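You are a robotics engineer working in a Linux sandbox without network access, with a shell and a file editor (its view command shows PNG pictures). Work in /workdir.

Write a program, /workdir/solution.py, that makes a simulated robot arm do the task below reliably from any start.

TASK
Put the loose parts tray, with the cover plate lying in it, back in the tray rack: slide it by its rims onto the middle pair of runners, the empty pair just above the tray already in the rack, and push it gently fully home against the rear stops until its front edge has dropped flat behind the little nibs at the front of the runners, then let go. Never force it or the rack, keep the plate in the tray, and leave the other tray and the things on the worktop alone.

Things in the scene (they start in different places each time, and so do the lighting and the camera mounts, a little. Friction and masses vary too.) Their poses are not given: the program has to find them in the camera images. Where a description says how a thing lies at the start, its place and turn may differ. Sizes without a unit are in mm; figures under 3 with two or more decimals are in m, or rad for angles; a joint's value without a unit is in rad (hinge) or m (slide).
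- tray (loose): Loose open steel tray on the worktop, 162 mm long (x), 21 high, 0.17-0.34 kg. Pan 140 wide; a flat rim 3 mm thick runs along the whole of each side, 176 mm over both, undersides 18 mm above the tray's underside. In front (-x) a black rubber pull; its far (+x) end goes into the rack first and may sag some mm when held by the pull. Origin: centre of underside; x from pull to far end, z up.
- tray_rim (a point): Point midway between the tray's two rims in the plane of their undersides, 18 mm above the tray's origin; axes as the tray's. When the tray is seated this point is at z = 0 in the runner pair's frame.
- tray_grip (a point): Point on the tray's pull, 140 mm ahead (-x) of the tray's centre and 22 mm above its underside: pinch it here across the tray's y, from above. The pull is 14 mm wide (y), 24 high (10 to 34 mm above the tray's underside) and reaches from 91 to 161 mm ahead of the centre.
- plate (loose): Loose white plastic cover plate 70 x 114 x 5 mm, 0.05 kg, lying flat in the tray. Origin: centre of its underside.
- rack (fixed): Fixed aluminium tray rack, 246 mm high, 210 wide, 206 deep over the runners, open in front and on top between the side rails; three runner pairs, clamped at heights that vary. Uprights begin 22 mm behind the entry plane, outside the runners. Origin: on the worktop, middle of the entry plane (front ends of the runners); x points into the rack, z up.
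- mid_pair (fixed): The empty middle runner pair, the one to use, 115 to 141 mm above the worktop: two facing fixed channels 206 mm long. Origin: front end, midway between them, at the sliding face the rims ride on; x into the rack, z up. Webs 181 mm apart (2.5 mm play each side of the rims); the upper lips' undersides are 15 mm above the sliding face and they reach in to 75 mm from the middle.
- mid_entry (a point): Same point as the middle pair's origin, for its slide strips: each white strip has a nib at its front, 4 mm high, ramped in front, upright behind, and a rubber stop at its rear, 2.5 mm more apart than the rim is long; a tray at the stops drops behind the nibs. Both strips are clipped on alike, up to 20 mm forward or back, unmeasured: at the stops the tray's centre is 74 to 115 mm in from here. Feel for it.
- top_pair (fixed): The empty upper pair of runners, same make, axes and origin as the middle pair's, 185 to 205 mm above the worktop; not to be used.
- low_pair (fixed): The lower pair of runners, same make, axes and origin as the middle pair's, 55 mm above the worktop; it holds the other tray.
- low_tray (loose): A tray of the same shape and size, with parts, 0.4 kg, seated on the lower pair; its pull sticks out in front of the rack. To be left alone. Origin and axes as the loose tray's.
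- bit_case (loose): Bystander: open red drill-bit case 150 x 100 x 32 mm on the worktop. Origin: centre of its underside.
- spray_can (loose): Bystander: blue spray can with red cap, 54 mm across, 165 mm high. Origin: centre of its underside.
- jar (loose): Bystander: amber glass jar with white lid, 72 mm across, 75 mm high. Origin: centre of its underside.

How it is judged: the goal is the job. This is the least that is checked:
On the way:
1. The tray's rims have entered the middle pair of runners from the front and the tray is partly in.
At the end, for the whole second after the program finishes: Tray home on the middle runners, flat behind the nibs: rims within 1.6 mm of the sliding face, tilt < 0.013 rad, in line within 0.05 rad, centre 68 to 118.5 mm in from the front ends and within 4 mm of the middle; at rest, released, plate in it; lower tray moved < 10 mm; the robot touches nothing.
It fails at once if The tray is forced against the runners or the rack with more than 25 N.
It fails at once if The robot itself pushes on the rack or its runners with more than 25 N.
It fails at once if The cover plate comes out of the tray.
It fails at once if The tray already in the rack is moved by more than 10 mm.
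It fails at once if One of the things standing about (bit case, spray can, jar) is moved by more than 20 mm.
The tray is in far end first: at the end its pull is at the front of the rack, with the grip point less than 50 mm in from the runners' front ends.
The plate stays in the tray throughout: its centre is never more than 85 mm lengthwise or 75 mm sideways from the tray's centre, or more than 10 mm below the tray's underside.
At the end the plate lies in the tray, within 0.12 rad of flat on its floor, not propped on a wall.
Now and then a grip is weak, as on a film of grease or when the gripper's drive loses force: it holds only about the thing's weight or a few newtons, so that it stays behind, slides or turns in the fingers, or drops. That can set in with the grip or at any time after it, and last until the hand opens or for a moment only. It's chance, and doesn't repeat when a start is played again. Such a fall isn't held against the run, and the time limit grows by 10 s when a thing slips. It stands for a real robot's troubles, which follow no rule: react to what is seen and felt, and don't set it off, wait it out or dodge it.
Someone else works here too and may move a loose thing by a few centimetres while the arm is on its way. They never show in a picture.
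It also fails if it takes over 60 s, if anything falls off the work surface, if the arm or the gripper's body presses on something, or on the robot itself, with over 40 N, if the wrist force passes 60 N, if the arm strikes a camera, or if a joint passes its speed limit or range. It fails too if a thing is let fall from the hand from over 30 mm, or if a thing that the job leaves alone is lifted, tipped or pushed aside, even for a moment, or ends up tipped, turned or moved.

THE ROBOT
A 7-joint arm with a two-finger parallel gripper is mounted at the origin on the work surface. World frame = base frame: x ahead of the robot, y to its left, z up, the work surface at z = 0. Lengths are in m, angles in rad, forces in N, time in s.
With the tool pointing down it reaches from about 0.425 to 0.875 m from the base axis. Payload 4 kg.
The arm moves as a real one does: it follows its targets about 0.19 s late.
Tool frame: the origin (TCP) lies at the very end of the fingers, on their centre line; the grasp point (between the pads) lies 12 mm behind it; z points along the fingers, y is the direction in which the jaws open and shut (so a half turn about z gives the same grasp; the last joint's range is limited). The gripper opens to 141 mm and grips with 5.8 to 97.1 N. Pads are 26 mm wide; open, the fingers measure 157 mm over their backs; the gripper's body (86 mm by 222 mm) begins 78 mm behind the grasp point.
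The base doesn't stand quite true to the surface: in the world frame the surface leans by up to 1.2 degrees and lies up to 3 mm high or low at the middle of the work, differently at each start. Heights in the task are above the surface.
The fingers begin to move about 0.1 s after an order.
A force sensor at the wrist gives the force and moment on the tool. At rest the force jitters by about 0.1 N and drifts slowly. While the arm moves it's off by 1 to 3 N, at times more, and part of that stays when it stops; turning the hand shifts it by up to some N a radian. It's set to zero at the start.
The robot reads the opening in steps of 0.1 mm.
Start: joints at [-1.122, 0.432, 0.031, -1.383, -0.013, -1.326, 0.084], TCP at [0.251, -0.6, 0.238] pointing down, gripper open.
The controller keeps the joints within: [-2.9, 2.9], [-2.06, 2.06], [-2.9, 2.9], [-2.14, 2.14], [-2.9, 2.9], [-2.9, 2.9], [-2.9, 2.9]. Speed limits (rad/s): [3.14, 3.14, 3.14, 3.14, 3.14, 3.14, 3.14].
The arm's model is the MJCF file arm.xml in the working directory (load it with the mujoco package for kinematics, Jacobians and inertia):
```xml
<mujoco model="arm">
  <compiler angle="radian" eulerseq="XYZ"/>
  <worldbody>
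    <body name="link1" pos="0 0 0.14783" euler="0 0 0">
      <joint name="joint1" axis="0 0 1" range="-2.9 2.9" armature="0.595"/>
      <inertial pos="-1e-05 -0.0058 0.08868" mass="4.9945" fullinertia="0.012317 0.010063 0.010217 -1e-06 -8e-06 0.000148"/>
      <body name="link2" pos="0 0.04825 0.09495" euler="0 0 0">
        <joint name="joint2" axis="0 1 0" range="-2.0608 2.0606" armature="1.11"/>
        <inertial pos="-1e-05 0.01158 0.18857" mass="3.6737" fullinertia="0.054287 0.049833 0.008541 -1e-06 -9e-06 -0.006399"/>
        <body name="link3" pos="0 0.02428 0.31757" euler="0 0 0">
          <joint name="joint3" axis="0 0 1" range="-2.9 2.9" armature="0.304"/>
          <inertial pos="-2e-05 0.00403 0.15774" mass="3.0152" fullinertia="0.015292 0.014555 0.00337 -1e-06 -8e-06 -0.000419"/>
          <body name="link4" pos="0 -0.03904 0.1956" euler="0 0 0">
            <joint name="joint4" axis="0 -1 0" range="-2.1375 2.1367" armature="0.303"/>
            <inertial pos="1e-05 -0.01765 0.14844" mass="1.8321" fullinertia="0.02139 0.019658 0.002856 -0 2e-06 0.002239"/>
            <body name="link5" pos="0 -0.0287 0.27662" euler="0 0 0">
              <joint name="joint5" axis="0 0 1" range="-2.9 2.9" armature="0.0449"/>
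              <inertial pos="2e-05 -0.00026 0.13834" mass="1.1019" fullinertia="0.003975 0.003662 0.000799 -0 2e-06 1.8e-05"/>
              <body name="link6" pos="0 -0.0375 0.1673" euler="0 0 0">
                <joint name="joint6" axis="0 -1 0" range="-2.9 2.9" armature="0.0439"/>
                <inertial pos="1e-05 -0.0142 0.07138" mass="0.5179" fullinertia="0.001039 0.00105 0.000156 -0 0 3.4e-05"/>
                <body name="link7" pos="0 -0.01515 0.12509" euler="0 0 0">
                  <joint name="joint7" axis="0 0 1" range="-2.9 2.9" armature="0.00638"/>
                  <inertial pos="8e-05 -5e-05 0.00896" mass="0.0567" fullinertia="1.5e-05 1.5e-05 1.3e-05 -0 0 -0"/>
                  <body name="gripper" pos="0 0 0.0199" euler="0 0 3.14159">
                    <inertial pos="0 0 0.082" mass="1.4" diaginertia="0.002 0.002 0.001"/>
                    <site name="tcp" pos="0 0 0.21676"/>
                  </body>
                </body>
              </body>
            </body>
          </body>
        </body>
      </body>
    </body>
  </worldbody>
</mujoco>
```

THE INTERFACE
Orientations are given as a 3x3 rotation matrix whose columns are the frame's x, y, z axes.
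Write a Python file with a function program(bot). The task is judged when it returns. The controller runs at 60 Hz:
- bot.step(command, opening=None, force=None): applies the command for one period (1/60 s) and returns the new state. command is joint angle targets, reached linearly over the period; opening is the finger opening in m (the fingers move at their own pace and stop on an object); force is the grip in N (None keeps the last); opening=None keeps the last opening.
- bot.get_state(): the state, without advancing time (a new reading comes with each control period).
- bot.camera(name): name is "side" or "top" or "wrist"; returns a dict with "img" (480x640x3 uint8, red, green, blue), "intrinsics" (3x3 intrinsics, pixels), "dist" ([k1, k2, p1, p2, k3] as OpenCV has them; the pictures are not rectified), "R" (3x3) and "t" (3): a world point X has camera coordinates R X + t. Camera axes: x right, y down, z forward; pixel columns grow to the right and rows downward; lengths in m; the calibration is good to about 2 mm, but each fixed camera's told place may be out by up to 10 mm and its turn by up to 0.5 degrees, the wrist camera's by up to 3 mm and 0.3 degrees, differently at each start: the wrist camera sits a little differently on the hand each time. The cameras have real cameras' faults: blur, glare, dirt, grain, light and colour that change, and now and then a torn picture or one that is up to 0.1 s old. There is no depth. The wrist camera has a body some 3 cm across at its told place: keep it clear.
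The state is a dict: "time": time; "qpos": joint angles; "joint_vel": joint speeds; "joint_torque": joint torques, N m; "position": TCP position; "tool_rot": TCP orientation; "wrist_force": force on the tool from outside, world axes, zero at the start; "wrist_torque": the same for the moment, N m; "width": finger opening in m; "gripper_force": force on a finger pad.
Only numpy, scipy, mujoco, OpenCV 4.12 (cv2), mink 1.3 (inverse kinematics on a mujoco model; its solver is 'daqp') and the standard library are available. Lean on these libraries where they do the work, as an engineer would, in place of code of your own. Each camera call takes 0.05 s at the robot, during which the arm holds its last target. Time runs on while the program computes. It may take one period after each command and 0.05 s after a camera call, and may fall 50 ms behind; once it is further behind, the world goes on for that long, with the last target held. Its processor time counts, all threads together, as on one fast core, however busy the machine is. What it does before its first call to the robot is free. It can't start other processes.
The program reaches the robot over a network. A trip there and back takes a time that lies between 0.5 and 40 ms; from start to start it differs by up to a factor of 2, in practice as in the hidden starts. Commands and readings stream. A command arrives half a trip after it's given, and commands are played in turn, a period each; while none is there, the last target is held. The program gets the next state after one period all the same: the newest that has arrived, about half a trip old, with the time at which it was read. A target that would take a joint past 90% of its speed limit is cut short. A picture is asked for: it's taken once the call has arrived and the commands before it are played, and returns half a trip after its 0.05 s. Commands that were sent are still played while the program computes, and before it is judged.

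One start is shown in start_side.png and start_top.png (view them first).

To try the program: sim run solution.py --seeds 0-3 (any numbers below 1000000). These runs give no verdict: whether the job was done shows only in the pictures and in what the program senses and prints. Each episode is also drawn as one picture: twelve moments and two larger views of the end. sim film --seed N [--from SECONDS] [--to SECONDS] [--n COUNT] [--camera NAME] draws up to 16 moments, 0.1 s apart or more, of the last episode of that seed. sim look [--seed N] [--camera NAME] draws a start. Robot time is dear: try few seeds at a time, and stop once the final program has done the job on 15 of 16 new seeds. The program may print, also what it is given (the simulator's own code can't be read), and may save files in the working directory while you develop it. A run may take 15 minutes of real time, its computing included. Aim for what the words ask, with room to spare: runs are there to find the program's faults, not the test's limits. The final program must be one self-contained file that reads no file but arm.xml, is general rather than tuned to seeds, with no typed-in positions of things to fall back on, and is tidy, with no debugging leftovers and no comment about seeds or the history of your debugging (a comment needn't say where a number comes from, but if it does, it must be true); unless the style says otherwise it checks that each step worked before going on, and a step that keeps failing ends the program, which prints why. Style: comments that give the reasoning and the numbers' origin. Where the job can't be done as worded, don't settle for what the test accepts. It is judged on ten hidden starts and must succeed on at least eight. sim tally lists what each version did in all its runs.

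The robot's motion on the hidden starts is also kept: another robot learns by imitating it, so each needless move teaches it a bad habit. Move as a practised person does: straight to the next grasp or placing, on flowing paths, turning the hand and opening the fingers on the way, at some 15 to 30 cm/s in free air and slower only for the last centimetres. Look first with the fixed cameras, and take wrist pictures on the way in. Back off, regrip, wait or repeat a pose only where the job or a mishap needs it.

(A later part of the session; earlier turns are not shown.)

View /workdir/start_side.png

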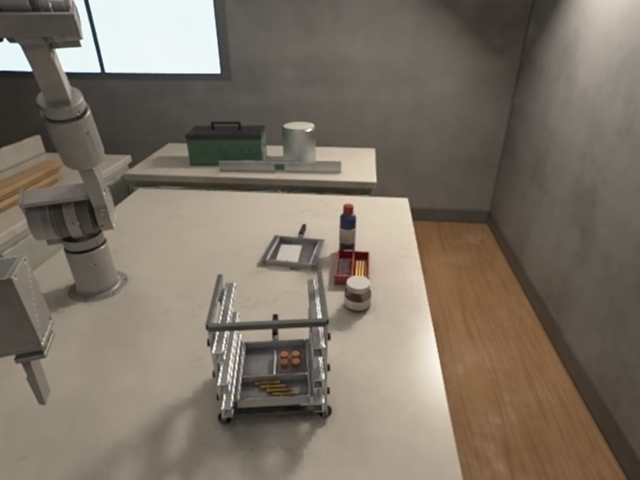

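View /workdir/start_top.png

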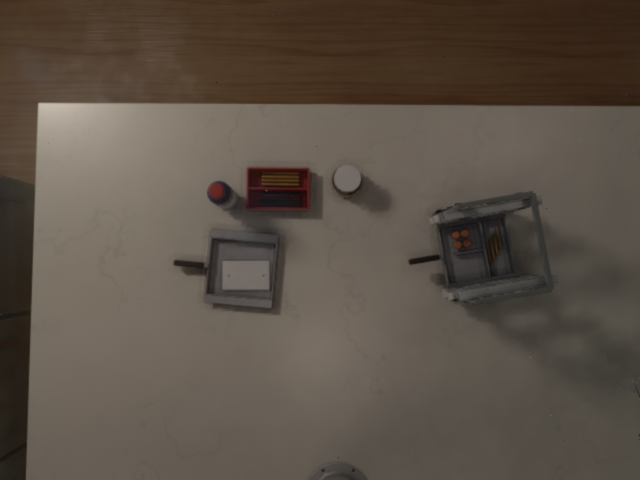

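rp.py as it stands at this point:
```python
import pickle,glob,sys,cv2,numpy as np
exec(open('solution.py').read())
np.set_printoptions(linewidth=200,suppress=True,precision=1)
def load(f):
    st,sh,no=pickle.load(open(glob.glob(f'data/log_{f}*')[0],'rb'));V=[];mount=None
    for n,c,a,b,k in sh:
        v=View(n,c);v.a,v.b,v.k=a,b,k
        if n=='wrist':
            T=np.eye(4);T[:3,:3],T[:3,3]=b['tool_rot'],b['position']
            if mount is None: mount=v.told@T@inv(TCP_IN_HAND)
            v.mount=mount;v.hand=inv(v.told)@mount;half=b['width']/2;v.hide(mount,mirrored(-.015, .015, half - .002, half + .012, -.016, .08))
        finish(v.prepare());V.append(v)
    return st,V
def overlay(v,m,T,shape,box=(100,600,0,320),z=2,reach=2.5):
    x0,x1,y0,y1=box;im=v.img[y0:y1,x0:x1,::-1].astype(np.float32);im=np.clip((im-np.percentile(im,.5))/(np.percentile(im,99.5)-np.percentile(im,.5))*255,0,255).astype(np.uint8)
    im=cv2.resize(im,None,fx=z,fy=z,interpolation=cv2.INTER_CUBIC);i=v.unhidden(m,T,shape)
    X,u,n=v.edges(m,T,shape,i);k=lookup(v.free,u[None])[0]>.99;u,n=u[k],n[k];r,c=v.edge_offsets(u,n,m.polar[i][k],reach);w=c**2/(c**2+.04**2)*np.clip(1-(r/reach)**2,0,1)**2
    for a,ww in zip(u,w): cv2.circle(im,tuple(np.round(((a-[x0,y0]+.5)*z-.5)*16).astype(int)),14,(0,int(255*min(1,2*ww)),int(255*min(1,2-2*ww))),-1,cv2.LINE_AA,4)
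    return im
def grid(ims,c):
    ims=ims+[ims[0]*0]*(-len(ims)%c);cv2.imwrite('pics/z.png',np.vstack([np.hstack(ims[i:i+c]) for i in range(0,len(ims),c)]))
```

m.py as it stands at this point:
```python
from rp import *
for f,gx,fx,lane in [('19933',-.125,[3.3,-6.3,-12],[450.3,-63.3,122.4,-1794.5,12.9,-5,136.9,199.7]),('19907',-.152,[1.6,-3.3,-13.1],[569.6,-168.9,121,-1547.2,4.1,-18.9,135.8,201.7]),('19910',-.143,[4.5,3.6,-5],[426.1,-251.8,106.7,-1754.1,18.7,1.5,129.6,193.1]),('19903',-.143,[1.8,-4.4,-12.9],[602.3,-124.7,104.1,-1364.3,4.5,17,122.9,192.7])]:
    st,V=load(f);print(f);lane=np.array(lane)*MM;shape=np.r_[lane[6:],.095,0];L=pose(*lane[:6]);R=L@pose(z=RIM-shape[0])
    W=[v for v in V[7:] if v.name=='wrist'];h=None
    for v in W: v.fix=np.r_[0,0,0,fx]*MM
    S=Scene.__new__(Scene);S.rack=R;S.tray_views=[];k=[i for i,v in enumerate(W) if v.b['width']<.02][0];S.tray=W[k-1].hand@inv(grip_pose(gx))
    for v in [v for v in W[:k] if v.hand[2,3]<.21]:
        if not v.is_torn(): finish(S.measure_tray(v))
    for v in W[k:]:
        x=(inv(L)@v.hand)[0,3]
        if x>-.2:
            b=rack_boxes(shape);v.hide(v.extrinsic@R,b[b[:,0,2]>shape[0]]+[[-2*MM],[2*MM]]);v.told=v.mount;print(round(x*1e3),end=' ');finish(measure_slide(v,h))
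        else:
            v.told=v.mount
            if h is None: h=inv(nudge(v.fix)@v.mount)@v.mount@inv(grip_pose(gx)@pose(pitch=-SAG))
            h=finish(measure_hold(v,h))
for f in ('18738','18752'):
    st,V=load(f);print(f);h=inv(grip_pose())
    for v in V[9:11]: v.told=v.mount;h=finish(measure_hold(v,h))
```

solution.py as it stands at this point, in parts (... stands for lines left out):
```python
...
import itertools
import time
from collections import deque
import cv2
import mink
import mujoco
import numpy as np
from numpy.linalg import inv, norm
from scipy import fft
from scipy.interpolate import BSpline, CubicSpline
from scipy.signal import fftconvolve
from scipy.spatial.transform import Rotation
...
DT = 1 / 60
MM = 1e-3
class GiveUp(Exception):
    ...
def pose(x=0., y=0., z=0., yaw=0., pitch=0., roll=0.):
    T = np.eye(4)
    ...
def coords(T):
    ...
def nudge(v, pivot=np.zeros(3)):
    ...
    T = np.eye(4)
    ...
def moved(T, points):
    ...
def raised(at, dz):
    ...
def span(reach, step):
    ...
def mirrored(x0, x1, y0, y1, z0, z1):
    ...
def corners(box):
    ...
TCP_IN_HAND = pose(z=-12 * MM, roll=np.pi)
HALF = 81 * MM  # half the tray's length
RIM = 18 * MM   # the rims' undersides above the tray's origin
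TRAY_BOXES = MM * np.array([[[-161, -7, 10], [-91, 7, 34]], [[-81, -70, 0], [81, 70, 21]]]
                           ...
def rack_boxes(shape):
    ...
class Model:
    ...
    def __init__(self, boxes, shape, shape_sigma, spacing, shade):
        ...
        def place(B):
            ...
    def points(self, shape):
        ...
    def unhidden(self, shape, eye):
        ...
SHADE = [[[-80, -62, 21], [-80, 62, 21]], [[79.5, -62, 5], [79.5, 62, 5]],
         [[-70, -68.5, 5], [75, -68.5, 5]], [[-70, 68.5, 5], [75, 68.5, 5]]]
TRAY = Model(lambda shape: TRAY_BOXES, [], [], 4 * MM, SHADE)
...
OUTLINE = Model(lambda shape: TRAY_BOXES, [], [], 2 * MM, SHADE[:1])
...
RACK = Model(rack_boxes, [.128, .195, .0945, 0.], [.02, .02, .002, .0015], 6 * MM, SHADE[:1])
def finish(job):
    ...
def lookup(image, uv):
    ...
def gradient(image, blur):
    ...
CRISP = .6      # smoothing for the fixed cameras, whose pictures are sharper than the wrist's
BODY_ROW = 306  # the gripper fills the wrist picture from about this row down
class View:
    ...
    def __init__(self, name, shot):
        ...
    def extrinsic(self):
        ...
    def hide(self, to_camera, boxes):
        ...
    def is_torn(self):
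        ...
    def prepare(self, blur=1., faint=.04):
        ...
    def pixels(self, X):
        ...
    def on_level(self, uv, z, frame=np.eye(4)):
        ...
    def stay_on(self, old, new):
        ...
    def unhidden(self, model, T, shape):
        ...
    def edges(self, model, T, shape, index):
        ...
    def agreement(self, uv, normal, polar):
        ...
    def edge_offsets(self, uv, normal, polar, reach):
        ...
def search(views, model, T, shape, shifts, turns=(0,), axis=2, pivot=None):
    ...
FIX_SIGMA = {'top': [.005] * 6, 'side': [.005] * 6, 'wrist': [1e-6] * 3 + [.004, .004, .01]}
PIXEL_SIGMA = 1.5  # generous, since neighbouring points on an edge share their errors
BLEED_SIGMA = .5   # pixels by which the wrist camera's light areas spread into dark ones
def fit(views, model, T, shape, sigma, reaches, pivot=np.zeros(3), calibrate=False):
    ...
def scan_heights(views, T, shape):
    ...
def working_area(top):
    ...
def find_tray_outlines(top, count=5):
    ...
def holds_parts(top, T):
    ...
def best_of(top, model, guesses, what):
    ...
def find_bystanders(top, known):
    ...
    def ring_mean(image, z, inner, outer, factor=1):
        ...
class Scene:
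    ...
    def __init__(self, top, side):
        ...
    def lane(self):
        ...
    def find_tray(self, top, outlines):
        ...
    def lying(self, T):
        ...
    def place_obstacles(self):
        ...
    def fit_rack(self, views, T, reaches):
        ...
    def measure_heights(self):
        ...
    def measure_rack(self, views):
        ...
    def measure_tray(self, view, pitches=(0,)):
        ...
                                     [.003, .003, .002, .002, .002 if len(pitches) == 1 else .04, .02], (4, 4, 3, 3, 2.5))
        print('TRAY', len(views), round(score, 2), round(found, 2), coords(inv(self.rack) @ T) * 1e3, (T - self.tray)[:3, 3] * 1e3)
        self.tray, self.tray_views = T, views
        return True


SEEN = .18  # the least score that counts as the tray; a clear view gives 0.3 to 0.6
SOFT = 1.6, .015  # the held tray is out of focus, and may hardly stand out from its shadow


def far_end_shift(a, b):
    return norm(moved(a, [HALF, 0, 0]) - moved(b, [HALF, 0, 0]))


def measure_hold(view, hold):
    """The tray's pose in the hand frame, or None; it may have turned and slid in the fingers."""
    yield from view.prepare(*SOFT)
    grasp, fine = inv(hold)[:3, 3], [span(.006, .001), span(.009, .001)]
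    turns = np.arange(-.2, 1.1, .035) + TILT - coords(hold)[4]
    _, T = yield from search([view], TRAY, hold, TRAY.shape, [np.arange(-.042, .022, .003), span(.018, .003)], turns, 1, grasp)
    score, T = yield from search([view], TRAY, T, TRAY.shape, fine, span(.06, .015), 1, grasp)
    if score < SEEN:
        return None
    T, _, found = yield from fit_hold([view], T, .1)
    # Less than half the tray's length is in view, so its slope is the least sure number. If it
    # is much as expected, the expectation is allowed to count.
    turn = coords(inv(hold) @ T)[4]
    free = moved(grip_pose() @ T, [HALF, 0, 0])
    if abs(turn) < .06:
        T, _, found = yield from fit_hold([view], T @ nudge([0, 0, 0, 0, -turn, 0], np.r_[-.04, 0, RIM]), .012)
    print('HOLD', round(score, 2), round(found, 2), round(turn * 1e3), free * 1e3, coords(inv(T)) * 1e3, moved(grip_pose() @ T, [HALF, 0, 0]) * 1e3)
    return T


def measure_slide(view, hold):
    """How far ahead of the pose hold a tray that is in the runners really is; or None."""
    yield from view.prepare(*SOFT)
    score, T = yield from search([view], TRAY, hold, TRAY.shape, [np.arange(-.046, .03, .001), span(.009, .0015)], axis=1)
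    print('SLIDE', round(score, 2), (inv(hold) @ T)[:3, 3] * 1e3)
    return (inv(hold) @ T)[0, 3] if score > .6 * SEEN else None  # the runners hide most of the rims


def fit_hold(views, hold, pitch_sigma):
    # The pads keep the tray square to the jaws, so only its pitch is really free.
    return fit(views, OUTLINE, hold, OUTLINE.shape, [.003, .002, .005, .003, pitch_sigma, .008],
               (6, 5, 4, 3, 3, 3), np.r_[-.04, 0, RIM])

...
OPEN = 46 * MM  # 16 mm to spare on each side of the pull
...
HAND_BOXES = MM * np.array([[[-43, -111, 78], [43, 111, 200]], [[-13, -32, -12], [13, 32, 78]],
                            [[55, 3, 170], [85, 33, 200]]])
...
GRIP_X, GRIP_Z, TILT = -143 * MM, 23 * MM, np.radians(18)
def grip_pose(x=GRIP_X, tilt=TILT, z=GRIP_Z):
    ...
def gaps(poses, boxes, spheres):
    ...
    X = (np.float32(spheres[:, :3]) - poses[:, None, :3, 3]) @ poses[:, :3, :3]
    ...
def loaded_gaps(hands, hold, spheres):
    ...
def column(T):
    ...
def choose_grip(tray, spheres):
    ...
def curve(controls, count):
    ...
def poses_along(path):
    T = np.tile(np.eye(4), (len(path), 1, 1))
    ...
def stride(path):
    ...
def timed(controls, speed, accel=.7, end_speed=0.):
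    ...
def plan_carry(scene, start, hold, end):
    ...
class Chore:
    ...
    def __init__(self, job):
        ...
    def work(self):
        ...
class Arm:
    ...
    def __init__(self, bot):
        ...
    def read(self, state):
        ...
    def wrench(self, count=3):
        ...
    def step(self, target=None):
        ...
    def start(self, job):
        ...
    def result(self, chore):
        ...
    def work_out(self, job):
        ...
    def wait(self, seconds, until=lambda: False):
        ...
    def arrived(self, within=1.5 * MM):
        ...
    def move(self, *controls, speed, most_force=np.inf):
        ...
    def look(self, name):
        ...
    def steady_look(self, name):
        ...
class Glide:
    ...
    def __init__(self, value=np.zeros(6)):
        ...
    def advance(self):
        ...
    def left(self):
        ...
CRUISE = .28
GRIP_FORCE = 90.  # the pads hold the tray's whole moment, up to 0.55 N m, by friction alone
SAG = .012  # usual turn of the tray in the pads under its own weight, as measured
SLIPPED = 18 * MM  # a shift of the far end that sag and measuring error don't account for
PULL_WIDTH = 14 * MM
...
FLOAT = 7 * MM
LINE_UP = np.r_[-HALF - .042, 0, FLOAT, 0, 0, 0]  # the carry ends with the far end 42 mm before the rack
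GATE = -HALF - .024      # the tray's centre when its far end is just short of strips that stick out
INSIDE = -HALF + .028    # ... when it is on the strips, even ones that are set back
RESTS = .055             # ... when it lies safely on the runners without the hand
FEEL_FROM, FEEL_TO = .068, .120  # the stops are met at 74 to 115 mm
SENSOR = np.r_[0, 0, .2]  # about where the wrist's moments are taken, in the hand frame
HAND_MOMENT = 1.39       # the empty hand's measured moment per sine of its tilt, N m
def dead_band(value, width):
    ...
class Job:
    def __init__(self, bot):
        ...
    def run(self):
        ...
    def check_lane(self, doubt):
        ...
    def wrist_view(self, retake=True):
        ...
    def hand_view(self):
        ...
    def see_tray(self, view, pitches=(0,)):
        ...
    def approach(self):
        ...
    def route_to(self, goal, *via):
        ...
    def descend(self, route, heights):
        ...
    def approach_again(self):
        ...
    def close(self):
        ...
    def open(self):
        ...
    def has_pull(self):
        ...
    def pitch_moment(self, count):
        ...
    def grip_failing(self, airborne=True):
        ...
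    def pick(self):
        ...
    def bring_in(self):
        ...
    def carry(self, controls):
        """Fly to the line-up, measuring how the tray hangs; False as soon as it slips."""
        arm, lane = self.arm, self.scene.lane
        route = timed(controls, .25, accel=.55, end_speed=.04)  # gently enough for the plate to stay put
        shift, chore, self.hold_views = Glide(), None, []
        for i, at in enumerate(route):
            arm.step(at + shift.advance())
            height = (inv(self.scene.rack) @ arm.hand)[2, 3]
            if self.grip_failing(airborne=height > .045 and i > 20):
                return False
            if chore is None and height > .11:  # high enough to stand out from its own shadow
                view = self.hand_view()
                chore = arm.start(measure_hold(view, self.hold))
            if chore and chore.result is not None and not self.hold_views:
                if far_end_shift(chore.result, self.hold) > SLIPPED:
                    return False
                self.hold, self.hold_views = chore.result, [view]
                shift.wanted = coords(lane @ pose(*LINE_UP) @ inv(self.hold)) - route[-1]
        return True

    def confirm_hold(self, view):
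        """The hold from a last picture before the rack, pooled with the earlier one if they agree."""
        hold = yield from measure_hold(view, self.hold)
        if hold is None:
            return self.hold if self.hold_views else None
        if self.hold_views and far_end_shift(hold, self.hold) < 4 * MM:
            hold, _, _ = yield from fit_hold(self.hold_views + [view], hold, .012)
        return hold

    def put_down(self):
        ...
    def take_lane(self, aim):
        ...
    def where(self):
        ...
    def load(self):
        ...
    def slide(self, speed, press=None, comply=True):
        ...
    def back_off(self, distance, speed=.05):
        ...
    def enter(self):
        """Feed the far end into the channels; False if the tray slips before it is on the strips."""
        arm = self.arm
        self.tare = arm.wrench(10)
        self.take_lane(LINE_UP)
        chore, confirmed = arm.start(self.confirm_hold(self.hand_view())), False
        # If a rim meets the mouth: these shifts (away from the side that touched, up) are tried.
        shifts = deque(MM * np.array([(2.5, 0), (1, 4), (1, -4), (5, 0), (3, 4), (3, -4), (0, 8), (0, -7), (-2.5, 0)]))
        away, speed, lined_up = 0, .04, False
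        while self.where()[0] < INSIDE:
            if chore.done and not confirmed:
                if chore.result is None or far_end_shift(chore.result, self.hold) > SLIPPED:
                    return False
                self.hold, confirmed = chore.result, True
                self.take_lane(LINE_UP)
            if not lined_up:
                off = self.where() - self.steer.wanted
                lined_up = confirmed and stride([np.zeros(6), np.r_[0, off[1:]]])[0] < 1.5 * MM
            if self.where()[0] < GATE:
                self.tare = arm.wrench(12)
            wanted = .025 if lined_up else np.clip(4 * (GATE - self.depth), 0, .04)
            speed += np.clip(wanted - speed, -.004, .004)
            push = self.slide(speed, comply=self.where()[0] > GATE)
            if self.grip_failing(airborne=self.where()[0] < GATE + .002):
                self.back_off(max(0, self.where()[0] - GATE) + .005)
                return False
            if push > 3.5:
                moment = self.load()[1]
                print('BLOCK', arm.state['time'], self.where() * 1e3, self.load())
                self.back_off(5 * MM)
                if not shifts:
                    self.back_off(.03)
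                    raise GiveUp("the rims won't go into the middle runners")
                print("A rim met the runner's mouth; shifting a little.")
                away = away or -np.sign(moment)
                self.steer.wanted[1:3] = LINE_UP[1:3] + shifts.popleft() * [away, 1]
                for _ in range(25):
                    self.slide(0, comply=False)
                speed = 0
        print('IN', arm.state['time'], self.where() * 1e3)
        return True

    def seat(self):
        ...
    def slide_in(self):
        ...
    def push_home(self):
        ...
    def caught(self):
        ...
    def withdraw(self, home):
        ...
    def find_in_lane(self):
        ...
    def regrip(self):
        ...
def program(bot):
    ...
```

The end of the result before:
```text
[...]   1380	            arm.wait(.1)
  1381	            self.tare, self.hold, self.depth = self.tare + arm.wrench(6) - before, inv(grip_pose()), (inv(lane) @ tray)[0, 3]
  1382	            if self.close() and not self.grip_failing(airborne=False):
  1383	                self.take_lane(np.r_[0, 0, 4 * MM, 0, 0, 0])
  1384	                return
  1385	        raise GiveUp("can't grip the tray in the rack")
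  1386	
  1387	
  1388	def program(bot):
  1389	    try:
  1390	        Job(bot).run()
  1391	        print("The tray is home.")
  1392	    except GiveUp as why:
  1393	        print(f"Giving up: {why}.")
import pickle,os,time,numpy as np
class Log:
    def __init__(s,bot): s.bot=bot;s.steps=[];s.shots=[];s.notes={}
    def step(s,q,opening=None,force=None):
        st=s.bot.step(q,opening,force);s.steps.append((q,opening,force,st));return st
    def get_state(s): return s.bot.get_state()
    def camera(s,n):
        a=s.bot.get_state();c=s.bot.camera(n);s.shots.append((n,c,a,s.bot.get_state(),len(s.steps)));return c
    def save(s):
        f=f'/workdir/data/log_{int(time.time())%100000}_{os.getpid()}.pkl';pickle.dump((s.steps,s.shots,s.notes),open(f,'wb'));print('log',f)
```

```bash
cd /workdir && cat > e2.py <<'EOF'
exec(open('ed.py').read())
between('def measure_hold(view, hold):','def measure_slide(', '''def measure_hold(view, hold):
    """The tray's pose in the hand frame, or None; it may have turned and slid in the fingers."""
    yield from view.prepare(*SOFT)
    grasp, fine = inv(hold)[:3, 3], [span(.006, .001), span(.009, .001)]
    turns = np.arange(-.2, 1.1, .035) + TILT - coords(hold)[4]
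    _, elsewhere = yield from search([view], TRAY, hold, TRAY.shape,
                                     [np.arange(-.042, .022, .003), span(.018, .003)], turns, 1, grasp)
    # The wide search can be taken in by shadows, so it has to beat the expected pose clearly.
    best = FOUND, None
    for T, bonus in [(hold, .08)] + [(elsewhere, 0)] * int(far_end_shift(elsewhere, hold) > 8 * MM):
        score, T = yield from search([view], TRAY, T, TRAY.shape, fine, span(.045, .015), 1, grasp)
        T, _, found = yield from fit_hold([view], T, .1)
        print('  try', round(score, 2), round(found, 2), round(coords(inv(hold) @ T)[4] * 1e3))
        if score > SEEN:
            best = max(best, (found + bonus, T), key=lambda b: b[0])
    T = best[1]
    if T is None:
        return None
    # Less than half the tray's length is in view, so its slope is the least sure number. If it
    # is much as expected, the expectation is allowed to count.
    turn = coords(inv(hold) @ T)[4]
    if abs(turn) < .05:
        T, _, found = yield from fit_hold([view], T @ nudge([0, 0, 0, 0, -turn, 0], np.r_[-.04, 0, RIM]), .012)
    print('HOLD', round(found, 2), round(turn * 1e3), coords(inv(T)) * 1e3, moved(grip_pose() @ T, [HALF, 0, 0]) * 1e3)
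    return T


''')
rep("SOFT = 1.6,","FOUND = .47  # the least share of its edges that a held tray must show; 0.55 to 0.75 is usual\nSOFT = 1.6,")
save()
EOF
python e2.py; sed -i 's/h=finish(measure_hold(v,h))$/r=finish(measure_hold(v,h));h=h if r is None else r/' m.py; OPENBLAS_NUM_THREADS=1 python m.py
```

```text
19933
TRAY 1 0.55 0.49 [-240.3  129.1    3.4  119.4    1.8   -0.6] [ -4.7 -16.1 -63.5]
  try 0.35 0.56 -39
HOLD 0.56 -39 [-124.9    1.9   31.1   -7.5 -299.3    8.3] [63.3 -1.2 -5. ]
  try 0.37 0.66 -5
HOLD 0.66 -5 [-124.7    2.    30.3   -7.5 -295.    10.6] [63.3 -1.4 -3.4]
-115 SLIDE 0.31 [ 1.   0.  -1.5]
-70 SLIDE 0.31 [ 1. -0. -6.]
-70 SLIDE 0.31 [ 1. -0. -6.]
-27 SLIDE 0.23 [16.   0.   1.5]
-27 SLIDE 0.23 [16.   0.   1.5]
-49 SLIDE 0.06 [ 0.   0.  -4.5]
-49 SLIDE 0.06 [ 0.   0.  -4.5]
-39 SLIDE 0.2 [26.  0. -6.]
-37 SLIDE 0.2 [24.  0. -6.]
19907
TRAY 1 0.47 0.44 [-313.2 -141.2   -3.9  229.9    0.4   -0.8] [ -2.    6.4 -78.2]
TRAY 2 0.39 0.39 [-311.4 -140.8   -0.2  227.7   -0.5   -0.1] [ 0.5 -1.8  3.7]
  try 0.23 0.43 63
  try 0.27 0.33 532
HOLD 0.33 63 [-152.1   -1.2   18.3    9.  -391.3    4.9] [ 88.   -1.4 -13.2]
  try 0.3 0.55 -36
  try 0.31 0.55 -38
HOLD 0.55 -36 [-151.7   -2.3   21.     8.7 -370.6   11.7] [ 88.1  -0.9 -11.1]
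-141 SLIDE 0.3 [-1.  0.  3.]
-58 SLIDE 0.24 [ 2.   0.  -4.5]
19910
TRAY 1 0.42 0.58 [-485.7    6.    -4.9  538.6    0.1   -0.7] [ -1.5   2.9 -81. ]
TRAY 2 0.45 0.47 [-485.6    5.7   -3.2  544.7    0.4   -1.4] [-0.3 -0.1  1.7]
  try 0.36 0.72 -5
HOLD 0.72 -5 [-141.7   -0.5   25.6    7.8 -326.6   -5.3] [79.4 -0.7 -5.4]
  try 0.34 0.66 15
HOLD 0.69 15 [-141.5   -0.6   25.2    7.9 -327.1   -5.1] [79.2 -0.7 -5.1]
-131 SLIDE 0.29 [ 2.  -0.  -1.5]
-29 SLIDE 0.19 [ 5.  0. -3.]
-29 SLIDE 0.19 [ 5.  0. -3.]
19903
TRAY 1 0.6 0.51 [-250.9  -15.     4.4  174.8   -0.6   -1.4] [ -2.8   0.  -79.9]
TRAY 2 0.55 0.48 [-250.3  -14.9    3.9  175.4   -1.7   -2.5] [ 0.2 -0.5 -0.5]
  try 0.4 0.75 -13
HOLD 0.75 -13 [-140.6    0.7   26.4    5.9 -316.7    3.7] [78.5 -2.3 -3.9]
  try 0.38 0.69 13
HOLD 0.69 13 [-140.8    0.7   25.5    8.5 -325.6    2.9] [78.5 -2.8 -5.1]
-128 SLIDE 0.33 [ 1.   0.  -1.5]
-57 SLIDE 0.26 [ 3.  0. -9.]
18738
  try 0.23 0.41 87
HOLD 0.41 87 [-146.3   -1.    10.1   -2.4 -401.6    2.2] [82.5  1.3 -6.9]
  try 0.32 0.69 91
  try 0.37 0.69 88
HOLD 0.69 91 [-146.2   -2.4   20.7   -0.7 -493.     2.4] [ 76.9   2.2 -37.8]
18752
  try 0.29 0.68 71
  try 0.35 0.68 72
HOLD 0.68 71 [-145.4    0.6   36.1    3.6 -385.     3.8] [ 80.2  -1.9 -29.1]
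  try 0.37 0.67 44
HOLD 0.67 44 [-145.3    0.3   33.8    3.6 -398.9    7.9] [ 79.6  -2.1 -29.8]
```

```bash
cd /workdir && cat > e3.py <<'EOF'
exec(open('ed.py').read())
rep("    best = FOUND, None\n","    best = 0, None\n")
rep("        if score > SEEN:\n            best","        if score > SEEN and found > FOUND:\n            best")
rep("FOUND = .47","FOUND = .45")
rep("            return self.hold if self.hold_views else None\n","            return self.hold  # no slip has been felt, and the way in is felt for as well\n")
rep("if chore.result is None or far_end_shift(chore.result, self.hold) > SLIPPED:\n                    return False\n                self.hold, confirmed","if far_end_shift(chore.result, self.hold) > SLIPPED:\n                    return False\n                self.hold, confirmed")
save()
EOF
python e3.py; cat solution.py devtail.py > dev.py; time sim run dev.py --seeds 4-6,18 2>&1 | tail -150
```

```text
seed 4: ran (21.85 s, 0.14 s of it while the program computed)
  peaks (forces smoothed over 0.04 s; joint_speed as a share of its limit): {'wrist_N': 6.07, 'joint_speed': 0.32}
  printed:
    LANE 11.550097495317459
    RACK 0.49 4 [  688.    -32.    123.9 -1758.6    -3.9    -8.3] [139.2 204.5  95.9  -0.4] [ 0.3 -0.2 -9.1]
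    TRAY 1 0.58 0.54 [ -75.4 -200.2    1.6  178.5    0.    -1.3] [-9.7 -0.   1.7]
    TRAY 2 0.51 0.55 [ -75.6 -200.5    0.7  183.    -0.7   -1.4] [-0.3  0.2 -0.9]
    LANE 21.515815287828445
    TORN
      try 0.42 0.77 -19
    HOLD 0.76 -19 [-139.6   -0.2   25.8    5.4 -310.5   -1. ] [77.7 -0.9 -2. ]
    TORN
      try 0.38 0.66 9
    HOLD 0.66 9 [-140.2   -0.2   26.     5.1 -316.4    2.1] [78.1 -1.2 -3.5]
    IN 12.3917 [-52.7   0.    7.1  -0.1  -0.1   0.1]
    SLIDE 0.37 [ 2. -0. -3.]
    STOP 18.225 [113.3  -0.3   0.1  -0.4   3.1   0.7] (array([-4.8, -0.5,  1.6]), np.float64(0.03968928254080452))
    SEAT 19.2083 [113.3   0.6  -2.6  -0.1  -2.5   0.6] (array([-1.5, -0.2,  5.9]), np.float64(-0.004484523888931032)) drop 4.333289983790664
    SLIDE 0.23 [ 4.   0.  -7.5]
    The tray is home.
    log /workdir/data/log_20211_18930.pkl
seed 5: ran (20.02 s, 0.17 s of it while the program computed)
  peaks (forces smoothed over 0.04 s; joint_speed as a share of its limit): {'wrist_N': 7.59, 'joint_speed': 0.38}
  printed:
    LANE 109.51052194833755
    RACK 0.54 4 [  500.   -216.4   110.7 -1662.8    20.8    -3.2] [132.  202.4  94.7  -0.2] [  3.2  -1.3 -11.9]
    TRAY 1 0.48 0.5 [-379.1   94.8   -4.3  400.2    0.4   -0.5] [-1.2  1.7 -4.3]
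    TORN
    TRAY 2 0.4 0.43 [-379.    94.1   -0.6  395.1    1.3   -0.6] [-0.8 -0.2  3.7]
    LANE 112.02939933538437
    TORN
      try 0.34 0.6 6
    HOLD 0.61 6 [-142.3    0.    24.8    7.6 -330.2   -0.1] [79.9 -1.7 -5.4]
    TORN
      try 0.37 0.68 -7
    HOLD 0.68 -7 [-142.     0.3   25.7    8.2 -323.8   -1.4] [79.7 -2.  -4.8]
    IN 12.1583 [-52.7  -0.    7.   -0.   -0.   -0. ]
    SLIDE 0.33 [ 2. -0. -3.]
    STOP 16.4167 [90.8  0.2  3.7 -0.8  1.8  1.9] (array([-4.9, -2.1,  1. ]), np.float64(0.11589459703965663))
    SEAT 17.4167 [90.7  0.1 -1.6  0.  -1.8  0.4] (array([-1.7, -1.2,  8. ]), np.float64(0.05010751860955119)) drop 5.316833050532844
    SLIDE 0.3 [ 2.  0. -6.]
    The tray is home.
    log /workdir/data/log_20207_18928.pkl
seed 6: ran (18.97 s, 0.21 s of it while the program computed)
  peaks (forces smoothed over 0.04 s; joint_speed as a share of its limit): {'wrist_N': 6.17, 'joint_speed': 0.3}
  printed:
    LANE 35.91002035140992
    TORN
    RACK 0.55 4 [  643.    -73.2   102.9 -1611.4     3.6   -10.5] [115.2 201.3  94.4   0.4] [ 0.4  2.3 -9.2]
    TRAY 1 0.54 0.49 [-157.8  -65.1    0.1   60.3   -0.5   -1. ] [-2.5 -1.6  0.1]
    TRAY 2 0.45 0.45 [-158.   -65.1    1.    64.7   -0.5   -1.8] [0.  0.2 1. ]
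    LANE 27.05246466398239
      try 0.35 0.66 -15
    HOLD 0.66 -15 [-140.1    0.4   26.     1.3 -313.5   -0.3] [78.1 -0.6 -2.9]
      try 0.34 0.63 -1
    HOLD 0.63 -1 [-140.4    0.5   27.2    0.7 -312.1    4.1] [78.5 -1.  -3.8]
    IN 11.7333 [-52.7  -0.    7.   -0.1  -0.1   0. ]
    SLIDE 0.33 [ 1.   0.  -1.5]
    STOP 15.1417 [77.2 -0.1  2.3 -0.   2.5  0.5] (array([-4.7, -1.4,  1.5]), np.float64(0.20928744462817908))
    SEAT 16.1917 [77.2  0.6 -1.3  1.5 -2.5  0.9] (array([-0.9,  0.3,  8. ]), np.float64(-0.03292762585149242)) drop 4.632640975329626
    SLIDE 0.31 [ 4.  0. -6.]
    The tray is home.
    log /workdir/data/log_20204_18927.pkl
seed 18: ran (25.15 s, 0.24 s of it while the program computed)
  peaks (forces smoothed over 0.04 s; joint_speed as a share of its limit): {'wrist_N': 10.08, 'joint_speed': 0.42}
  printed:
    LANE 212.17896378040314
    RACK 0.55 4 [  422.1  -216.5   105.6 -1763.7    14.2    11.6] [123.  204.2  95.    0.4] [  3.6  -3.  -11.5]
    TRAY 1 0.37 0.6 [-329.8  110.8    2.8 -125.8    0.3   -0.6] [-0.4 10.5  2.9]
    TRAY 2 0.49 0.44 [-327.   111.2   -0.8 -131.4    0.6   -0.7] [-0.1 -2.8 -3.7]
    LANE 209.22260320186615
    TORN
      try 0.38 0.73 -17
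    HOLD 0.73 -17 [-106.8   -0.2   26.4    9.1 -210.7    3.5] [46.5 -1.7 16.2]
    TORN
      try 0.36 0.74 -17
    HOLD 0.74 -17 [-106.9   -0.2   26.7    9.7 -211.2    3.5] [46.7 -1.8 15.8]
    SLIP 8.5083 True 89.71624732017517 0.29391371171232805
    The tray turned in the fingers; levelling it.
    TORN
      try 0.36 0.74 -3
    HOLD 0.74 -3 [-106.9   -0.2   26.9    9.3 -208.9    3.8] [46.7 -1.8 16. ]
    TORN
      try 0.37 0.78 -2
    HOLD 0.78 -2 [-106.7   -0.1   26.9    7.9 -207.5    4.2] [46.5 -1.6 16.2]
    IN 12.8333 [-52.7   0.    7.   -0.    0.   -0. ]
    SLIDE 0.33 [ 1.  -0.   1.5]
    Gripping the tray afresh in the rack.
    SLIDE 0.34 [ 3.  0. -0.]
    NOSTOP [78.5  0.   2.9  1.5 -0.3 -2.4]
    Gripping the tray afresh in the rack.
    SLIDE 0.3 [ 1.   0.  -1.5]
    STOP 21.4 [105.8   0.2   3.9   0.3   2.    0.4] (array([-5.9, -0.7,  0.6]), np.float64(0.5581588562332949))
    SEAT 22.55 [105.7   0.4  -1.2   8.   -3.1  -0.2] (array([-0.4, -0.3, 10.6]), np.float64(0.09731806016172388)) drop 4.872201158099058
    SLIDE 0.29 [ 1.   0.  -4.5]
    The tray is home.
    log /workdir/data/log_20232_18929.pkl
seed 4 drawn, picture: /workdir/pics/film_22_4.png
seed 5 drawn, picture: /workdir/pics/film_22_5.png
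seed 6 drawn, picture: /workdir/pics/film_22_6.png
seed 18 drawn, picture: /workdir/pics/film_22_18.png
4 run

real	1m38.954s
user	0m0.074s
sys	0m0.014s
```

View /workdir/pics/film_22_18.png

```bash
cd /workdir && cat > t.py <<'EOF'
from rp import *
for f in ('20211','20207','20232'):
    st,V=load(f);out=[]
    for v in V[7:]:
        jump = np.abs(np.diff(np.float32(v.img[:BODY_ROW, ::2, 1]), axis=0))
        lone = (np.maximum(jump[1:-1] - jump[2:] - jump[:-2], 0) ** 2).mean(1)
        out.append((round(v.b['time'],1),int(lone.argmax()),round(float(lone.max()),1),round(float(np.median(lone)),2)))
    print(f,out)
np.set_printoptions(precision=2)
for q,o,f,s in st[::3]:
    if 6.5<s['time']<8.6 or 15<s['time']<18.5:
        T=np.eye(4);T[:3,:3],T[:3,3]=s['tool_rot'],s['position'];h=T@inv(TCP_IN_HAND)
        print(round(s['time'],2),o,round(s['width']*1e3,1),round(s['gripper_force'],1),s['wrist_force'],round(s['wrist_torque']@h[:3,1]-1.39*h[2,0],2),round(h[2,3],3))
EOF
OPENBLAS_NUM_THREADS=1 python t.py
```

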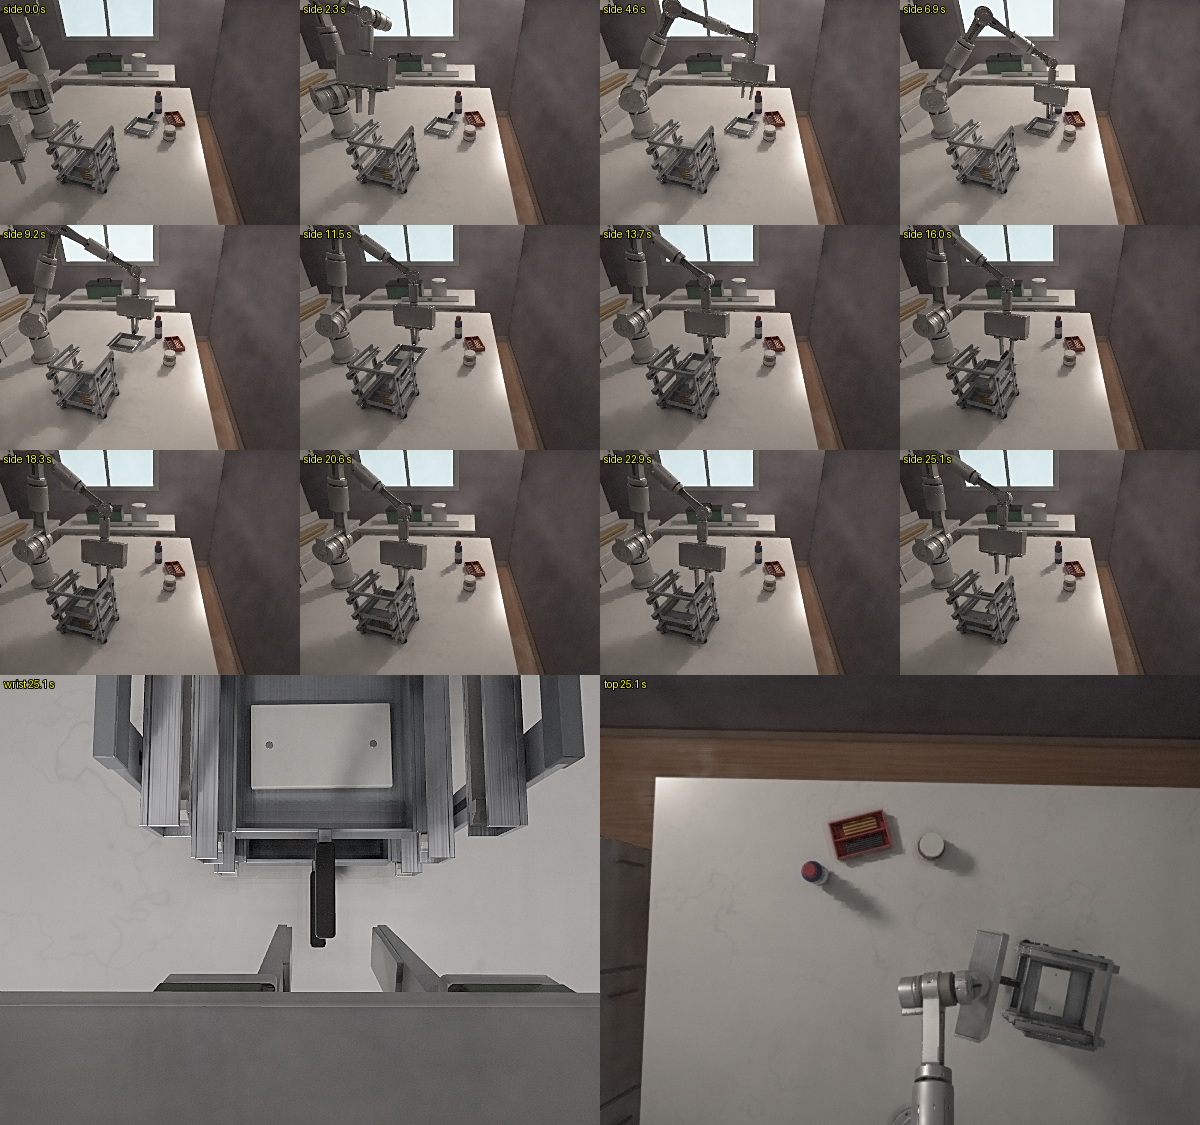

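```text
20211 [(3.5, 258, 2.0, 0.23), (3.8, 260, 2.4, 0.25), (4.1, 258, 3.1, 0.26), (4.4, 258, 6.3, 0.27), (5.1, 284, 2.3, 0.23), (5.6, 302, 2.2, 0.2), (8.2, 176, 20.5, 0.19), (8.3, 176, 23.7, 0.19), (9.3, 175, 31.0, 0.25), (9.3, 175, 28.6, 0.24), (13.5, 175, 13.4, 0.26), (19.6, 170, 9.6, 0.37)]
20207 [(2.7, 111, 1.1, 0.25), (3.0, 256, 1.4, 0.3), (3.2, 258, 2.5, 0.28), (3.5, 256, 2.1, 0.29), (4.8, 285, 1.5, 0.26), (5.3, 301, 15.3, 0.29), (5.4, 301, 18.0, 0.28), (8.0, 301, 25.2, 0.28), (8.0, 301, 20.9, 0.28), (9.0, 301, 22.4, 0.32), (9.0, 301, 21.6, 0.32), (13.2, 301, 21.6, 0.29), (17.8, 125, 65.3, 0.39)]
20232 [(2.7, 105, 1.3, 0.19), (3.0, 267, 0.6, 0.22), (3.3, 267, 1.2, 0.21), (3.6, 267, 1.2, 0.2), (4.6, 277, 0.6, 0.17), (5.2, 247, 2.9, 0.24), (7.8, 236, 16.0, 0.23), (7.9, 237, 17.4, 0.24), (8.2, 237, 13.6, 0.22), (8.3, 236, 11.7, 0.23), (8.6, 235, 13.5, 0.22), (8.7, 235, 11.9, 0.22), (9.8, 237, 11.6, 0.18), (9.9, 237, 9.2, 0.19), (13.9, 237, 10.7, 0.2), (15.0, 238, 30.7, 0.24), (18.4, 174, 5.1, 0.24), (22.9, 206, 10.0, 0.27)]
6.51 0.0 46.0 0.0 [-0.23  0.15 -0.08] -0.03 0.031
6.56 0.0 46.0 0.0 [ 0.33  0.14 -0.12] -0.03 0.031
6.61 0.0 44.4 0.0 [0.01 0.13 0.02] -0.03 0.031
6.66 0.0 39.2 0.0 [-0.05  0.15  0.43] -0.04 0.031
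6.71 0.0 32.9 0.0 [-0.01  0.09  0.13] -0.03 0.031
6.76 0.0 26.0 0.0 [ 0.05 -0.13  0.33] -0.03 0.031
6.81 0.0 18.9 0.0 [0.19 0.22 0.25] -0.04 0.031
6.86 0.0 13.6 89.8 [-0.2  -0.81  0.03] -0.13 0.031
6.91 0.0 13.6 89.7 [-0.03  0.01 -0.07] -0.11 0.031
6.96 0.0 13.6 89.7 [-0.54  0.44  0.47] -0.05 0.031
7.01 0.0 13.6 89.7 [-0.24 -0.01 -0.07] -0.03 0.031
7.06 0.0 13.6 89.7 [ 0.5   0.35 -0.97] 0.08 0.031
7.11 0.0 13.6 89.7 [ 0.38  0.16 -1.72] 0.26 0.031
7.16 0.0 13.6 89.7 [-0.94  0.32 -4.07] 0.28 0.032
7.21 0.0 13.6 89.7 [-1.21  0.06 -3.76] 0.24 0.035
7.26 0.0 13.6 89.7 [-0.61 -0.53 -3.37] 0.29 0.041
7.31 0.0 13.6 89.7 [-0.16 -0.79 -3.67] 0.34 0.048
7.36 0.0 13.6 89.7 [ 0.94  0.63 -3.48] 0.32 0.057
7.41 0.0 13.6 89.7 [ 0.91  1.19 -2.79] 0.31 0.067
7.46 0.0 13.6 89.7 [ 0.76  1.04 -1.25] 0.3 0.076
7.51 0.0 13.6 89.7 [-0.57  0.02 -1.79] 0.21 0.085
7.56 0.0 13.6 89.7 [ 1.67  0.77 -1.79] 0.36 0.094
7.61 0.0 13.6 89.7 [ 1.38  1.34 -1.34] 0.34 0.101
7.66 0.0 13.6 89.7 [ 1.09  0.4  -1.66] 0.32 0.107
7.71 0.0 13.6 89.7 [ 1.41  1.92 -2.04] 0.39 0.113
7.76 0.0 13.6 89.7 [ 0.4   0.47 -1.77] 0.25 0.118
7.92 0.0 13.6 89.7 [-0.46 -0.87 -1.41] 0.12 0.129
7.97 0.0 13.6 89.7 [ 1.02 -0.2  -3.06] 0.38 0.131
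8.02 0.0 13.6 89.7 [ 0.   -0.74 -2.71] 0.2 0.132
8.07 0.0 13.6 89.7 [-0.37 -1.36 -2.18] 0.04 0.133
8.12 0.0 13.6 89.7 [-0.72 -0.8  -1.79] 0.18 0.133
8.28 0.0 13.6 89.7 [-0.38  0.11 -2.23] 0.25 0.133
8.32 0.0 13.6 89.7 [-0.19 -0.04 -2.18] 0.25 0.133
8.38 0.0 13.6 89.7 [-0.05  0.08 -2.68] 0.26 0.133
8.43 0.0 13.6 89.7 [-0.07 -0.14 -2.41] 0.26 0.133
8.47 0.0 13.6 89.7 [ 0.32  0.1  -2.68] 0.27 0.133
8.53 0.0 13.6 89.7 [ 0.08  0.19 -2.24] 0.27 0.133
15.04 0.046 45.9 0.0 [-0.55 -0.21 -0.31] -0.03 0.138
15.09 0.046 46.0 0.0 [-0.41 -0.35  0.29] -0.04 0.138
15.14 0.046 46.0 0.0 [-0.21  0.08 -0.2 ] -0.04 0.138
15.19 0.046 46.0 0.0 [-0.36 -0.72 -0.12] -0.09 0.138
15.24 0.046 46.0 0.0 [-0.57 -0.94 -0.24] -0.11 0.137
15.29 0.046 46.0 0.0 [-0.07 -0.37 -0.31] -0.08 0.137
15.34 0.046 46.0 0.0 [-0.38 -0.71 -0.41] -0.06 0.137
15.39 0.046 46.0 0.0 [-0.57 -0.78 -0.52] -0.05 0.137
15.44 0.046 46.0 0.0 [-0.37 -0.38  0.41] -0.05 0.136
15.49 0.046 46.0 0.0 [-0.88 -0.25 -0.08] -0.04 0.136
15.54 0.046 46.0 0.0 [-0.23  0.11 -0.31] -0.04 0.136
15.59 0.046 46.0 0.0 [-0.04 -0.27 -0.85] -0.05 0.136
15.64 0.046 46.0 0.0 [-0.08  0.17 -0.88] -0.04 0.135
15.69 0.046 46.0 0.0 [-0.1  -0.38 -1.01] -0.04 0.135
15.74 0.046 46.0 0.0 [ 0.66 -0.48 -0.92] -0.04 0.135
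15.79 0.046 46.0 0.0 [ 0.57  3.12 -0.61] 0.3 0.135
15.84 0.046 46.0 0.0 [-0.23 -0.48 -0.29] -0.06 0.135
15.89 0.0 46.0 0.0 [-0.66 -0.57  0.1 ] -0.04 0.135
15.94 0.0 46.0 0.0 [-0.14  0.09 -0.4 ] -0.01 0.135
15.99 0.0 45.4 0.0 [-0.12 -0.24 -0.14] -0.04 0.135
16.04 0.0 41.1 0.0 [-0.3  -0.09 -0.4 ] -0.04 0.135
16.09 0.0 35.1 0.0 [-0.02 -0.18 -0.13] -0.03 0.135
16.14 0.0 28.3 0.0 [ 0.   -0.15 -0.03] -0.04 0.135
16.19 0.0 21.3 0.0 [0.16 0.12 0.02] -0.03 0.135
16.24 0.0 14.4 0.0 [ 0.04 -0.17 -0.31] -0.04 0.135
16.29 0.0 13.6 89.9 [ 0.03 -0.35 -0.37] -0.09 0.135
16.34 0.0 13.6 89.9 [-0.19 -0.17 -0.24] -0.01 0.135
16.39 0.0 13.6 89.9 [-0.18  0.63  0.03] 0.11 0.135
16.44 0.0 13.6 89.9 [-0.21  0.34 -0.38] 0.15 0.134
16.49 0.0 13.6 89.9 [ 0.15 -0.17 -0.9 ] 0.18 0.134
16.54 0.0 13.6 89.9 [ 0.45  0.02 -1.7 ] 0.26 0.134
16.59 0.0 13.6 89.9 [ 0.12 -0.52 -1.54] 0.32 0.134
16.64 0.0 13.6 89.9 [ 0.4  -0.56 -1.91] 0.39 0.134
16.69 0.0 13.6 89.9 [ 0.75 -0.12 -2.64] 0.42 0.134
16.74 0.0 13.6 89.9 [ 0.94 -0.52 -2.79] 0.41 0.134
16.79 0.0 13.6 89.9 [ 0.73 -0.24 -2.55] 0.42 0.133
16.84 0.0 13.6 89.9 [ 0.94 -0.21 -2.61] 0.41 0.133
16.89 0.0 13.6 89.9 [ 1.   -0.23 -2.16] 0.39 0.133
16.94 0.0 13.6 89.9 [ 0.66 -0.05 -2.34] 0.41 0.133
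16.99 0.0 13.6 89.9 [ 0.67  0.43 -1.79] 0.33 0.133
17.04 0.0 13.6 89.9 [ 0.52  0.45 -0.96] 0.27 0.132
17.09 0.0 13.6 89.9 [ 0.93  0.13 -0.23] 0.19 0.132
17.14 0.0 13.6 89.9 [0.76 0.71 0.28] 0.1 0.132
17.19 0.0 13.6 89.9 [0.83 0.79 0.66] 0.05 0.132
17.24 0.0 13.6 89.9 [0.88 0.92 0.81] -0.01 0.132
17.29 0.0 13.6 89.9 [0.73 0.87 1.11] -0.04 0.132
17.34 0.0 13.6 89.9 [1.01 0.51 1.46] -0.06 0.132
17.39 0.0 13.6 89.9 [0.71 0.69 1.75] -0.08 0.132
17.44 0.0 13.6 89.9 [0.74 0.27 1.77] -0.08 0.132
17.49 0.0 13.6 89.9 [1.41 0.75 1.48] -0.08 0.132
17.54 0.0 13.6 89.9 [1.05 1.39 2.62] -0.06 0.132
17.59 0.0 13.6 89.9 [0.86 1.37 1.84] -0.06 0.132
17.64 0.0 13.6 89.9 [1.1  0.79 1.64] -0.04 0.132
17.69 0.0 13.6 89.9 [1.19 0.39 1.59] -0.0 0.132
17.74 0.0 13.6 89.9 [1.16 0.66 1.45] 0.02 0.132
17.79 0.0 13.6 89.9 [1.17 0.82 1.22] 0.03 0.132
17.84 0.0 13.6 89.9 [1.63 0.68 0.54] 0.06 0.132
17.89 0.0 13.6 90.0 [ 1.73  0.18 -0.54] 0.18 0.132
17.94 0.0 13.8 67.4 [1.32 0.12 0.48] 0.11 0.132
17.99 0.046 13.9 33.5 [2.02 0.31 0.22] 0.11 0.133
18.04 0.046 13.9 30.8 [2.22 0.15 0.64] 0.1 0.133
18.09 0.046 15.5 0.0 [ 0.24 -0.19 -0.17] -0.04 0.133
18.14 0.046 20.6 0.0 [ 0.1  -0.13  0.26] -0.06 0.133
18.19 0.046 27.1 0.0 [ 0.13 -0.17 -0.1 ] -0.06 0.133
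18.24 0.046 33.9 0.0 [-0.22 -0.48 -0.01] -0.06 0.133
18.29 0.046 40.7 0.0 [-0.43 -0.39 -0.2 ] -0.05 0.133
18.34 0.046 44.1 0.0 [-0.03 -0.29 -0.44] -0.05 0.134
18.39 0.046 45.3 0.0 [-0.04 -0.26 -0.4 ] -0.04 0.134
```

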